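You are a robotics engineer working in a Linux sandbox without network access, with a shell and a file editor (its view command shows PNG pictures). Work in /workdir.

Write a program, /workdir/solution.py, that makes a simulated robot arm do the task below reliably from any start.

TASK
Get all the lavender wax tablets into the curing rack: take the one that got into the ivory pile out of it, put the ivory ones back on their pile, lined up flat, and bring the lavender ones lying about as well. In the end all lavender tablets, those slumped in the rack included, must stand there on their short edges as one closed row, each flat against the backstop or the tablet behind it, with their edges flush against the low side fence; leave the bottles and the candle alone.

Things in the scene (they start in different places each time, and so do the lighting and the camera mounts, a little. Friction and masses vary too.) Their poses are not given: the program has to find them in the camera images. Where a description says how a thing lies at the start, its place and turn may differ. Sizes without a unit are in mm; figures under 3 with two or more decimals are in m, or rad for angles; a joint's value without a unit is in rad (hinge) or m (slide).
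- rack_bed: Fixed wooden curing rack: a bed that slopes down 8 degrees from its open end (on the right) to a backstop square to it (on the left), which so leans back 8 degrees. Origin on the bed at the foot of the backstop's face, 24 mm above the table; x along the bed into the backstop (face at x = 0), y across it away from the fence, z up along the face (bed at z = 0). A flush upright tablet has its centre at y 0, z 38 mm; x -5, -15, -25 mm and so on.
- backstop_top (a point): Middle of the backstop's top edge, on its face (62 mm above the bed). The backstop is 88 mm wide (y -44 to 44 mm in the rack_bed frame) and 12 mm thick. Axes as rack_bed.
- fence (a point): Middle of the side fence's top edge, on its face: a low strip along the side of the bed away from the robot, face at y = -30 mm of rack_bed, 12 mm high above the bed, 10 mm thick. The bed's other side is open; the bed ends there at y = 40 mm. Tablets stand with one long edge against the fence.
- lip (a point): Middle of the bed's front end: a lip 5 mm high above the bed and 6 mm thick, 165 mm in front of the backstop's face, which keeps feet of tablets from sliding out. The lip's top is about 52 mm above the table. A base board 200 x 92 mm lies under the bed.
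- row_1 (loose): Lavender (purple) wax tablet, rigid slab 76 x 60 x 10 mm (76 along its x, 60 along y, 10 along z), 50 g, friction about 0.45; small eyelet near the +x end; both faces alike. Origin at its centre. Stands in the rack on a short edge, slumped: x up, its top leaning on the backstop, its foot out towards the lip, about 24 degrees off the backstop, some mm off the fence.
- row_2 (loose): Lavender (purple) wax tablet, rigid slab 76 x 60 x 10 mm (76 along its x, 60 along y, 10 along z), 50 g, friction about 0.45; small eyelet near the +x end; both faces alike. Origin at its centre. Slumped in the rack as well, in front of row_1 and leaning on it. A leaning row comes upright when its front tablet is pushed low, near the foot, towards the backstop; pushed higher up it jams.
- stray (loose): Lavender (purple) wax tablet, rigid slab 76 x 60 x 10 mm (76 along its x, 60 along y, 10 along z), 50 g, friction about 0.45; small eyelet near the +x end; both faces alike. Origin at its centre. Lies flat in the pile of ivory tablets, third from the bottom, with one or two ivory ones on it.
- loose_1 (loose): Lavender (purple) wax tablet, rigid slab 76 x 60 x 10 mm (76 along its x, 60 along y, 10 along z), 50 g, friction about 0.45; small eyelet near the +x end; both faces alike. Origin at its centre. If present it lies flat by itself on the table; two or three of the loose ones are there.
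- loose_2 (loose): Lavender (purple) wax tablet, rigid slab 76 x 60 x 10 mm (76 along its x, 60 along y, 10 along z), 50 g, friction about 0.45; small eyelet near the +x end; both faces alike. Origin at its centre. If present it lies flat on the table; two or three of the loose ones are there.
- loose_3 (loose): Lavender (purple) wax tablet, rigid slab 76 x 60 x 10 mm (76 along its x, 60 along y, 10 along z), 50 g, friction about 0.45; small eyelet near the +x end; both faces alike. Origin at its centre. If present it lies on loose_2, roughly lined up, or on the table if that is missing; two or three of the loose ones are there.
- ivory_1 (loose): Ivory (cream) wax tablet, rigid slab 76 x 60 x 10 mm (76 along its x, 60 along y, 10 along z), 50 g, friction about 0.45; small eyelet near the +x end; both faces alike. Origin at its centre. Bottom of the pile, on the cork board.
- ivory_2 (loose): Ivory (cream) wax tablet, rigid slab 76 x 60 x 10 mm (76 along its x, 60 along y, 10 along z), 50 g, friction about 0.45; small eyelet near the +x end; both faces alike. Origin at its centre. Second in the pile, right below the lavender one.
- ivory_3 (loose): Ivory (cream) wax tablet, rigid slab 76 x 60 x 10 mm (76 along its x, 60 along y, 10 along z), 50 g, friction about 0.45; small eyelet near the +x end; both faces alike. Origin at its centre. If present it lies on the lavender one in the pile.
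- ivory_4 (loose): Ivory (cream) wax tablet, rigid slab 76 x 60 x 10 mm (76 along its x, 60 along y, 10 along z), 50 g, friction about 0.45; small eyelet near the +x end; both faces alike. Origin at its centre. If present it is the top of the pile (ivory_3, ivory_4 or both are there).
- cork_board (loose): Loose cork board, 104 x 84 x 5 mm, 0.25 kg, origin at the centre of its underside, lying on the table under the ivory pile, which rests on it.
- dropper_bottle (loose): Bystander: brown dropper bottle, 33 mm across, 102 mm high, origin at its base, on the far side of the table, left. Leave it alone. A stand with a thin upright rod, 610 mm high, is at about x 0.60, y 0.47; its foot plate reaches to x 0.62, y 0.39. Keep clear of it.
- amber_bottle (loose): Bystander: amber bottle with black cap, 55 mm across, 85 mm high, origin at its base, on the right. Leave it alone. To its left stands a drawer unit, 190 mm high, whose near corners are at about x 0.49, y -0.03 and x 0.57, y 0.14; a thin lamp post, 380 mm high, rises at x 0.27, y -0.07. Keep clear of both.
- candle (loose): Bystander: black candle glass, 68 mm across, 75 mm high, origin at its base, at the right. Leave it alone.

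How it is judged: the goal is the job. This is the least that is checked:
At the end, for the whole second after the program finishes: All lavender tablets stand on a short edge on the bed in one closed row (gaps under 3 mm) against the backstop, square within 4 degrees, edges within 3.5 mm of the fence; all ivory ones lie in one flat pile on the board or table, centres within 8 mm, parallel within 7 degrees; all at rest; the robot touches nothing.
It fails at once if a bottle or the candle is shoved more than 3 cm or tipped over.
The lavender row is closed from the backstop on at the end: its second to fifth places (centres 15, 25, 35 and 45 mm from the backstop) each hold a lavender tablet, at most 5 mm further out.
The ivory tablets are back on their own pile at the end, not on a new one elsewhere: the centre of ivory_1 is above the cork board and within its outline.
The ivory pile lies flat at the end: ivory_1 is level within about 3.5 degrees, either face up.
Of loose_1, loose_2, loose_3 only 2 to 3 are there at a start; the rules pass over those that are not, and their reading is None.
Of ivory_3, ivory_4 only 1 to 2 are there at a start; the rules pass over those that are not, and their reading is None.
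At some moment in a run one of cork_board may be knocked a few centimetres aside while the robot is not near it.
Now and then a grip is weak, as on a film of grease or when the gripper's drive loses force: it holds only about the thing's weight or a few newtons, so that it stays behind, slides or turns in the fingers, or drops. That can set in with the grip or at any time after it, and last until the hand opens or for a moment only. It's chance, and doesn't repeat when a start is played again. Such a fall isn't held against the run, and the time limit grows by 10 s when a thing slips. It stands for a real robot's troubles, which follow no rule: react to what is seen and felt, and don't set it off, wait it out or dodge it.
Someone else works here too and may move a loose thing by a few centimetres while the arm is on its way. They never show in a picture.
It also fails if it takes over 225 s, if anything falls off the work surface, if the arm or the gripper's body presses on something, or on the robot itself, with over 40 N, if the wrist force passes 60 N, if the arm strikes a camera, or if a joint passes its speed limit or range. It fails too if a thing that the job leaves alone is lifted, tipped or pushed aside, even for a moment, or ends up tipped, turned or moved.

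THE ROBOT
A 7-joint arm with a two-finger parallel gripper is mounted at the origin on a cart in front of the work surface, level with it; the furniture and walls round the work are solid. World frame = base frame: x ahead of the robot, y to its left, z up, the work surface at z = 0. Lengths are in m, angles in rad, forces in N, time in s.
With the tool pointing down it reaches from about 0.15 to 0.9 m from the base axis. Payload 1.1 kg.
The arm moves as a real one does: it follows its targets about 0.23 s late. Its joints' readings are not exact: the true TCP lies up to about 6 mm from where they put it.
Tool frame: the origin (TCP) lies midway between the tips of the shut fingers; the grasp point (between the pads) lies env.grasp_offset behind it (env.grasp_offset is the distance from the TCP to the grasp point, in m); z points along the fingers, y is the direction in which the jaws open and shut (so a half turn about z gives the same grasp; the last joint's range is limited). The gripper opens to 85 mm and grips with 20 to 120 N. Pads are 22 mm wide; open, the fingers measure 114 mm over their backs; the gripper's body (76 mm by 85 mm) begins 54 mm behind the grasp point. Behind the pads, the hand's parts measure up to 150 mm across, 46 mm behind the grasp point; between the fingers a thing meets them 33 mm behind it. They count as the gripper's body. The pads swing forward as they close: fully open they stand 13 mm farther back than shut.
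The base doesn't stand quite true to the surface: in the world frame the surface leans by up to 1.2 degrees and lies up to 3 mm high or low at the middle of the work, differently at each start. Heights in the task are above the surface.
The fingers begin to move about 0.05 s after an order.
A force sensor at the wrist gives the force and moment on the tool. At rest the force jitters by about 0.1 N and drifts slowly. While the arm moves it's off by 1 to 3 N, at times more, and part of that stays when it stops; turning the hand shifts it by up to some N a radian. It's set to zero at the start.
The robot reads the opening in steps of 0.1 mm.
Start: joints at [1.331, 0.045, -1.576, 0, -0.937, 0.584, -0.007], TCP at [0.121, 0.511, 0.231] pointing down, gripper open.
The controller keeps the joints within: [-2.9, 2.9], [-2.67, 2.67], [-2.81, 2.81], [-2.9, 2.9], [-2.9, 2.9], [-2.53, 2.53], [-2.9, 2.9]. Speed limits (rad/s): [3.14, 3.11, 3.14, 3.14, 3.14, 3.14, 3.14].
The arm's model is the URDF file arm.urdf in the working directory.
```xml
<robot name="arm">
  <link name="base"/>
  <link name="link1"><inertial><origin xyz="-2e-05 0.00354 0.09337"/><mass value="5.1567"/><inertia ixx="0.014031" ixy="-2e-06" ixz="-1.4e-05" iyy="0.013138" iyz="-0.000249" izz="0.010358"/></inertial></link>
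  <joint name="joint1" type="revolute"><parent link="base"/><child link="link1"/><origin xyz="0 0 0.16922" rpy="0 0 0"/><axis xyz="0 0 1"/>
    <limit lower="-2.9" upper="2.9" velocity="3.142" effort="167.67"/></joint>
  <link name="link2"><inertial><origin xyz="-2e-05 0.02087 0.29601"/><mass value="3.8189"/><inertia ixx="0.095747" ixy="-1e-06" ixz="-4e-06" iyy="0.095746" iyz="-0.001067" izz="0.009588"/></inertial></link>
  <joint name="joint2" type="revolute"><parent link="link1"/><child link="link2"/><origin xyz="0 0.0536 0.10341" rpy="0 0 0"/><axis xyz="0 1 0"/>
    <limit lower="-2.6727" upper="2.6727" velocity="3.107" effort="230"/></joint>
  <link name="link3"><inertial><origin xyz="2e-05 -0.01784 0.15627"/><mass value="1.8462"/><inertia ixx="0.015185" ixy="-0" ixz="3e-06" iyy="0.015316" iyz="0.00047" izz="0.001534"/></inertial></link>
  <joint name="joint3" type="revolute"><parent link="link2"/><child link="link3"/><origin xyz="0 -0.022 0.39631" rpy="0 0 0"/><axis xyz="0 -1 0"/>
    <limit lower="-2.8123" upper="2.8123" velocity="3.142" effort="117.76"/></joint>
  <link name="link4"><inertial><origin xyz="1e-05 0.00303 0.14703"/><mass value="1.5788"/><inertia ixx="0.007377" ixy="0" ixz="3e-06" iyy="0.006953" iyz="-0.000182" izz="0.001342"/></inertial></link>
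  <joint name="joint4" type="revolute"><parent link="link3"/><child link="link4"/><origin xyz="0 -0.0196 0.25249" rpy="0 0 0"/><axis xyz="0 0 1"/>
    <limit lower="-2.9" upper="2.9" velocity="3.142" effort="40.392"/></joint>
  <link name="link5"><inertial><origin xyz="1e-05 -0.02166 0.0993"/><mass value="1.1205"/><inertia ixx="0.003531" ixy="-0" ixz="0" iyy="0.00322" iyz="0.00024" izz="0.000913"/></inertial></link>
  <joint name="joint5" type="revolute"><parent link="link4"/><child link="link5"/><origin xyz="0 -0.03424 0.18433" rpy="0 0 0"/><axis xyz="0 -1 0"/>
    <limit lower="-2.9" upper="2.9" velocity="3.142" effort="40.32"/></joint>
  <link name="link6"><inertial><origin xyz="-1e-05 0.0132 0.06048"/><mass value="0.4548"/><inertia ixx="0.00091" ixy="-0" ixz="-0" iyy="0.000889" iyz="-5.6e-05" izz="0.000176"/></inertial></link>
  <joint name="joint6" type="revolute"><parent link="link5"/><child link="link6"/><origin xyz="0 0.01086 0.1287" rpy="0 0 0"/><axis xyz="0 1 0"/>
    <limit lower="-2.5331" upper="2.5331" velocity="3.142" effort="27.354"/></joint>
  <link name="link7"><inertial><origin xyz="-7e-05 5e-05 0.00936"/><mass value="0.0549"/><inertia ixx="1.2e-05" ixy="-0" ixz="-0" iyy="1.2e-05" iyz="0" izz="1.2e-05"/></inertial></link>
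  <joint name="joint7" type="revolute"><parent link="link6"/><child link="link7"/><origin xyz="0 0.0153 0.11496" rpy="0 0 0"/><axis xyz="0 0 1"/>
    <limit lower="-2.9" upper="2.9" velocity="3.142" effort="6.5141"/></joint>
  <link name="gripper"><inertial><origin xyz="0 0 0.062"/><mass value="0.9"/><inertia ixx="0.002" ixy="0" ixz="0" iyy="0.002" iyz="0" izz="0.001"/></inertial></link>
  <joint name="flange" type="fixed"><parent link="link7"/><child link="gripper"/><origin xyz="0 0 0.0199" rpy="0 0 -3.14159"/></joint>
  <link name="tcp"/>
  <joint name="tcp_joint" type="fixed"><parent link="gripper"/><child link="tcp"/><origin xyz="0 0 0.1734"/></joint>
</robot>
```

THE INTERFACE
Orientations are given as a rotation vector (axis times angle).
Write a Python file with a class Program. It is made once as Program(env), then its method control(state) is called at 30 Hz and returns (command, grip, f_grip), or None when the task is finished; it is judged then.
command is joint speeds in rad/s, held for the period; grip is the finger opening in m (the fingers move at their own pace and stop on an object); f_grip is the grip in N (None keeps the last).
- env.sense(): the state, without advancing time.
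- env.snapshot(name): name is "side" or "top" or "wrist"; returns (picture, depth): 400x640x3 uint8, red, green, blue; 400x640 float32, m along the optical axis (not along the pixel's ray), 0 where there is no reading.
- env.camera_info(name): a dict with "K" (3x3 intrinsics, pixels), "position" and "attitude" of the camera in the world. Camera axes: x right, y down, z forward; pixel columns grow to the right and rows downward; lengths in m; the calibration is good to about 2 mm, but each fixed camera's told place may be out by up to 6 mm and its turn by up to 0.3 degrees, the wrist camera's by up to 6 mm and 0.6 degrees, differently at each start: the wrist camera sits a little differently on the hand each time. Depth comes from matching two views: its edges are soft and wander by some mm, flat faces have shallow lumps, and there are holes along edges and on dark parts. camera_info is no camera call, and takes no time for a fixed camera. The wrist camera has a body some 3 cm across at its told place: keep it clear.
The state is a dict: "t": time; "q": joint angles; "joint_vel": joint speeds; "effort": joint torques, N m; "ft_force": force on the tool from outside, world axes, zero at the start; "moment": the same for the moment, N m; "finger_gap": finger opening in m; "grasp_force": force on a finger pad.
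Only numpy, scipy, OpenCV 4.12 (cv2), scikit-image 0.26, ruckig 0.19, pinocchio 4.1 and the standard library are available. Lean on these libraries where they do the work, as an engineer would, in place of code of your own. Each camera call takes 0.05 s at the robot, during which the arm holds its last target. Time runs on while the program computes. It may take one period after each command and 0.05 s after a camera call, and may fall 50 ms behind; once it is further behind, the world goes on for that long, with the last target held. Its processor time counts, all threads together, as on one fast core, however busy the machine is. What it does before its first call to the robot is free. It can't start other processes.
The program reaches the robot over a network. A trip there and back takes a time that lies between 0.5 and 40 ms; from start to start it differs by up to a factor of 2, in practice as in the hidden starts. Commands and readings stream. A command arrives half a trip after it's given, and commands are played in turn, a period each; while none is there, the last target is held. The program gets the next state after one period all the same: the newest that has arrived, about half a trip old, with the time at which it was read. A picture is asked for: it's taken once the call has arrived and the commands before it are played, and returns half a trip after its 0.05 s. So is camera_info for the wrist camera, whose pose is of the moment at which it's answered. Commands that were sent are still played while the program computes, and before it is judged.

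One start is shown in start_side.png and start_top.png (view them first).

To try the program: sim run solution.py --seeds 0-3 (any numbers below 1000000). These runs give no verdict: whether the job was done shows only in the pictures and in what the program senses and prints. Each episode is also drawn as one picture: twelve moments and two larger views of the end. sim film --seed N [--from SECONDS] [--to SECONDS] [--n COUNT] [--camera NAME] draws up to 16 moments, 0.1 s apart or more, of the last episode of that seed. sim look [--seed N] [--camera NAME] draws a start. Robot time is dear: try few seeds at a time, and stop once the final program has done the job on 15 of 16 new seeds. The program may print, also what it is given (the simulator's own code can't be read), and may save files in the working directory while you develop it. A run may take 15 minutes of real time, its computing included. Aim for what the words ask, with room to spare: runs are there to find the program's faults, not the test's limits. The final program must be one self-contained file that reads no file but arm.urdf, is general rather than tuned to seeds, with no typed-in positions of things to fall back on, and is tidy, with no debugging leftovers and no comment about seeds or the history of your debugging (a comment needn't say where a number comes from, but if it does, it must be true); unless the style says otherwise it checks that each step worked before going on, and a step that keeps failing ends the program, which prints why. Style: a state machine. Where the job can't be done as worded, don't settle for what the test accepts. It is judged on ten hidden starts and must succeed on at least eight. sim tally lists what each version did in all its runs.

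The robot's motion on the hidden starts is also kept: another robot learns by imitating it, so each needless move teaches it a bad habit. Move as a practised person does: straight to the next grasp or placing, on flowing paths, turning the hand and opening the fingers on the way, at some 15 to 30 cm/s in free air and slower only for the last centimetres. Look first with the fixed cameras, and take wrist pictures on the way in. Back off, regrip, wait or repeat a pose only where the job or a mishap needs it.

View /workdir/start_side.png

View /workdir/start_top.png

```bash
cd /workdir; ls -la; cat arm.urdf | head -50; sim --help; nproc; python -V
```

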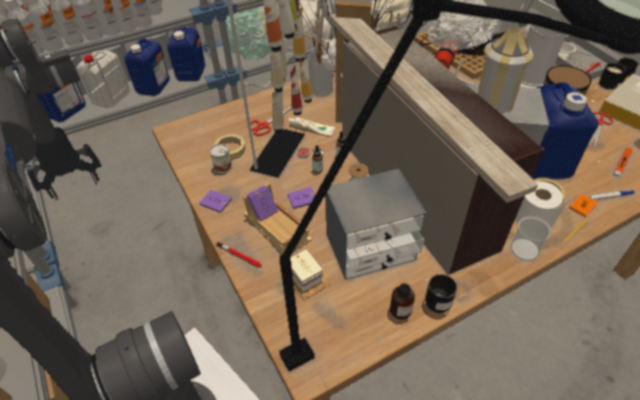

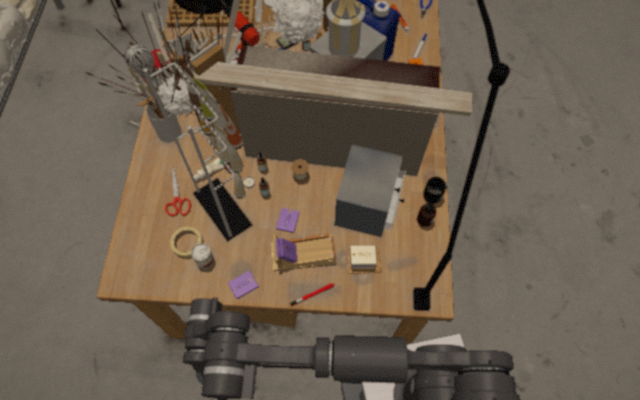

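```text
total 728
drwxr-xr-x  3 agent agent   4096 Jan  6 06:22 .
drwxr-xr-x 23 root  root    4096 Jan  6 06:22 ..
-rw-r--r--  1 agent agent   3468 Jan  1  1970 arm.urdf
drwxr-xr-x  2 agent agent   4096 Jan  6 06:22 pics
-rw-r--r--  1 agent agent 333885 Jan  1  1970 start_side.png
-rw-r--r--  1 agent agent 390189 Jan  1  1970 start_top.png
<robot name="arm">
  <link name="base"/>
  <link name="link1"><inertial><origin xyz="-2e-05 0.00354 0.09337"/><mass value="5.1567"/><inertia ixx="0.014031" ixy="-2e-06" ixz="-1.4e-05" iyy="0.013138" iyz="-0.000249" izz="0.010358"/></inertial></link>
  <joint name="joint1" type="revolute"><parent link="base"/><child link="link1"/><origin xyz="0 0 0.16922" rpy="0 0 0"/><axis xyz="0 0 1"/>
    <limit lower="-2.9" upper="2.9" velocity="3.142" effort="167.67"/></joint>
  <link name="link2"><inertial><origin xyz="-2e-05 0.02087 0.29601"/><mass value="3.8189"/><inertia ixx="0.095747" ixy="-1e-06" ixz="-4e-06" iyy="0.095746" iyz="-0.001067" izz="0.009588"/></inertial></link>
  <joint name="joint2" type="revolute"><parent link="link1"/><child link="link2"/><origin xyz="0 0.0536 0.10341" rpy="0 0 0"/><axis xyz="0 1 0"/>
    <limit lower="-2.6727" upper="2.6727" velocity="3.107" effort="230"/></joint>
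  <link name="link3"><inertial><origin xyz="2e-05 -0.01784 0.15627"/><mass value="1.8462"/><inertia ixx="0.015185" ixy="-0" ixz="3e-06" iyy="0.015316" iyz="0.00047" izz="0.001534"/></inertial></link>
  <joint name="joint3" type="revolute"><parent link="link2"/><child link="link3"/><origin xyz="0 -0.022 0.39631" rpy="0 0 0"/><axis xyz="0 -1 0"/>
    <limit lower="-2.8123" upper="2.8123" velocity="3.142" effort="117.76"/></joint>
  <link name="link4"><inertial><origin xyz="1e-05 0.00303 0.14703"/><mass value="1.5788"/><inertia ixx="0.007377" ixy="0" ixz="3e-06" iyy="0.006953" iyz="-0.000182" izz="0.001342"/></inertial></link>
  <joint name="joint4" type="revolute"><parent link="link3"/><child link="link4"/><origin xyz="0 -0.0196 0.25249" rpy="0 0 0"/><axis xyz="0 0 1"/>
    <limit lower="-2.9" upper="2.9" velocity="3.142" effort="40.392"/></joint>
  <link name="link5"><inertial><origin xyz="1e-05 -0.02166 0.0993"/><mass value="1.1205"/><inertia ixx="0.003531" ixy="-0" ixz="0" iyy="0.00322" iyz="0.00024" izz="0.000913"/></inertial></link>
  <joint name="joint5" type="revolute"><parent link="link4"/><child link="link5"/><origin xyz="0 -0.03424 0.18433" rpy="0 0 0"/><axis xyz="0 -1 0"/>
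    <limit lower="-2.9" upper="2.9" velocity="3.142" effort="40.32"/></joint>
  <link name="link6"><inertial><origin xyz="-1e-05 0.0132 0.06048"/><mass value="0.4548"/><inertia ixx="0.00091" ixy="-0" ixz="-0" iyy="0.000889" iyz="-5.6e-05" izz="0.000176"/></inertial></link>
  <joint name="joint6" type="revolute"><parent link="link5"/><child link="link6"/><origin xyz="0 0.01086 0.1287" rpy="0 0 0"/><axis xyz="0 1 0"/>
    <limit lower="-2.5331" upper="2.5331" velocity="3.142" effort="27.354"/></joint>
  <link name="link7"><inertial><origin xyz="-7e-05 5e-05 0.00936"/><mass value="0.0549"/><inertia ixx="1.2e-05" ixy="-0" ixz="-0" iyy="1.2e-05" iyz="0" izz="1.2e-05"/></inertial></link>
  <joint name="joint7" type="revolute"><parent link="link6"/><child link="link7"/><origin xyz="0 0.0153 0.11496" rpy="0 0 0"/><axis xyz="0 0 1"/>
    <limit lower="-2.9" upper="2.9" velocity="3.142" effort="6.5141"/></joint>
  <link name="gripper"><inertial><origin xyz="0 0 0.062"/><mass value="0.9"/><inertia ixx="0.002" ixy="0" ixz="0" iyy="0.002" iyz="0" izz="0.001"/></inertial></link>
  <joint name="flange" type="fixed"><parent link="link7"/><child link="gripper"/><origin xyz="0 0 0.0199" rpy="0 0 -3.14159"/></joint>
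  <link name="tcp"/>
  <joint name="tcp_joint" type="fixed"><parent link="gripper"/><child link="tcp"/><origin xyz="0 0 0.1734"/></joint>
</robot>usage: sim [-h] {run,look,film,tally} ...

positional arguments:
  {run,look,film,tally}

options:
  -h, --help            show this help message and exit
4
Python 3.13.15
```

```bash
cd /workdir; for c in run look film tally; do sim $c --help; done; ls pics; sim tally; python -c "import pinocchio, ruckig, cv2, scipy; print('ok')"; python -c "import matplotlib; print('mpl')"; python -c "import mujoco"
```

```text
usage: sim run [-h] [--seeds SEEDS] [--film] program

positional arguments:
  program

options:
  -h, --help     show this help message and exit
  --seeds SEEDS
  --film
usage: sim look [-h] [--seed SEED] [--camera CAMERA]

options:
  -h, --help       show this help message and exit
  --seed SEED
  --camera CAMERA
usage: sim film [-h] [--seed SEED] [--from START] [--to STOP] [--n N]
                [--camera CAMERA]

options:
  -h, --help       show this help message and exit
  --seed SEED
  --from START
  --to STOP
  --n N
  --camera CAMERA
usage: sim tally [-h] [program]

positional arguments:
  program

options:
  -h, --help  show this help message and exit
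no runs yet
ok
Traceback (most recent call last):
  File "<string>", line 1, in <module>
    import matplotlib; print('mpl')
    ^^^^^^^^^^^^^^^^^
ModuleNotFoundError: No module named 'matplotlib'
```

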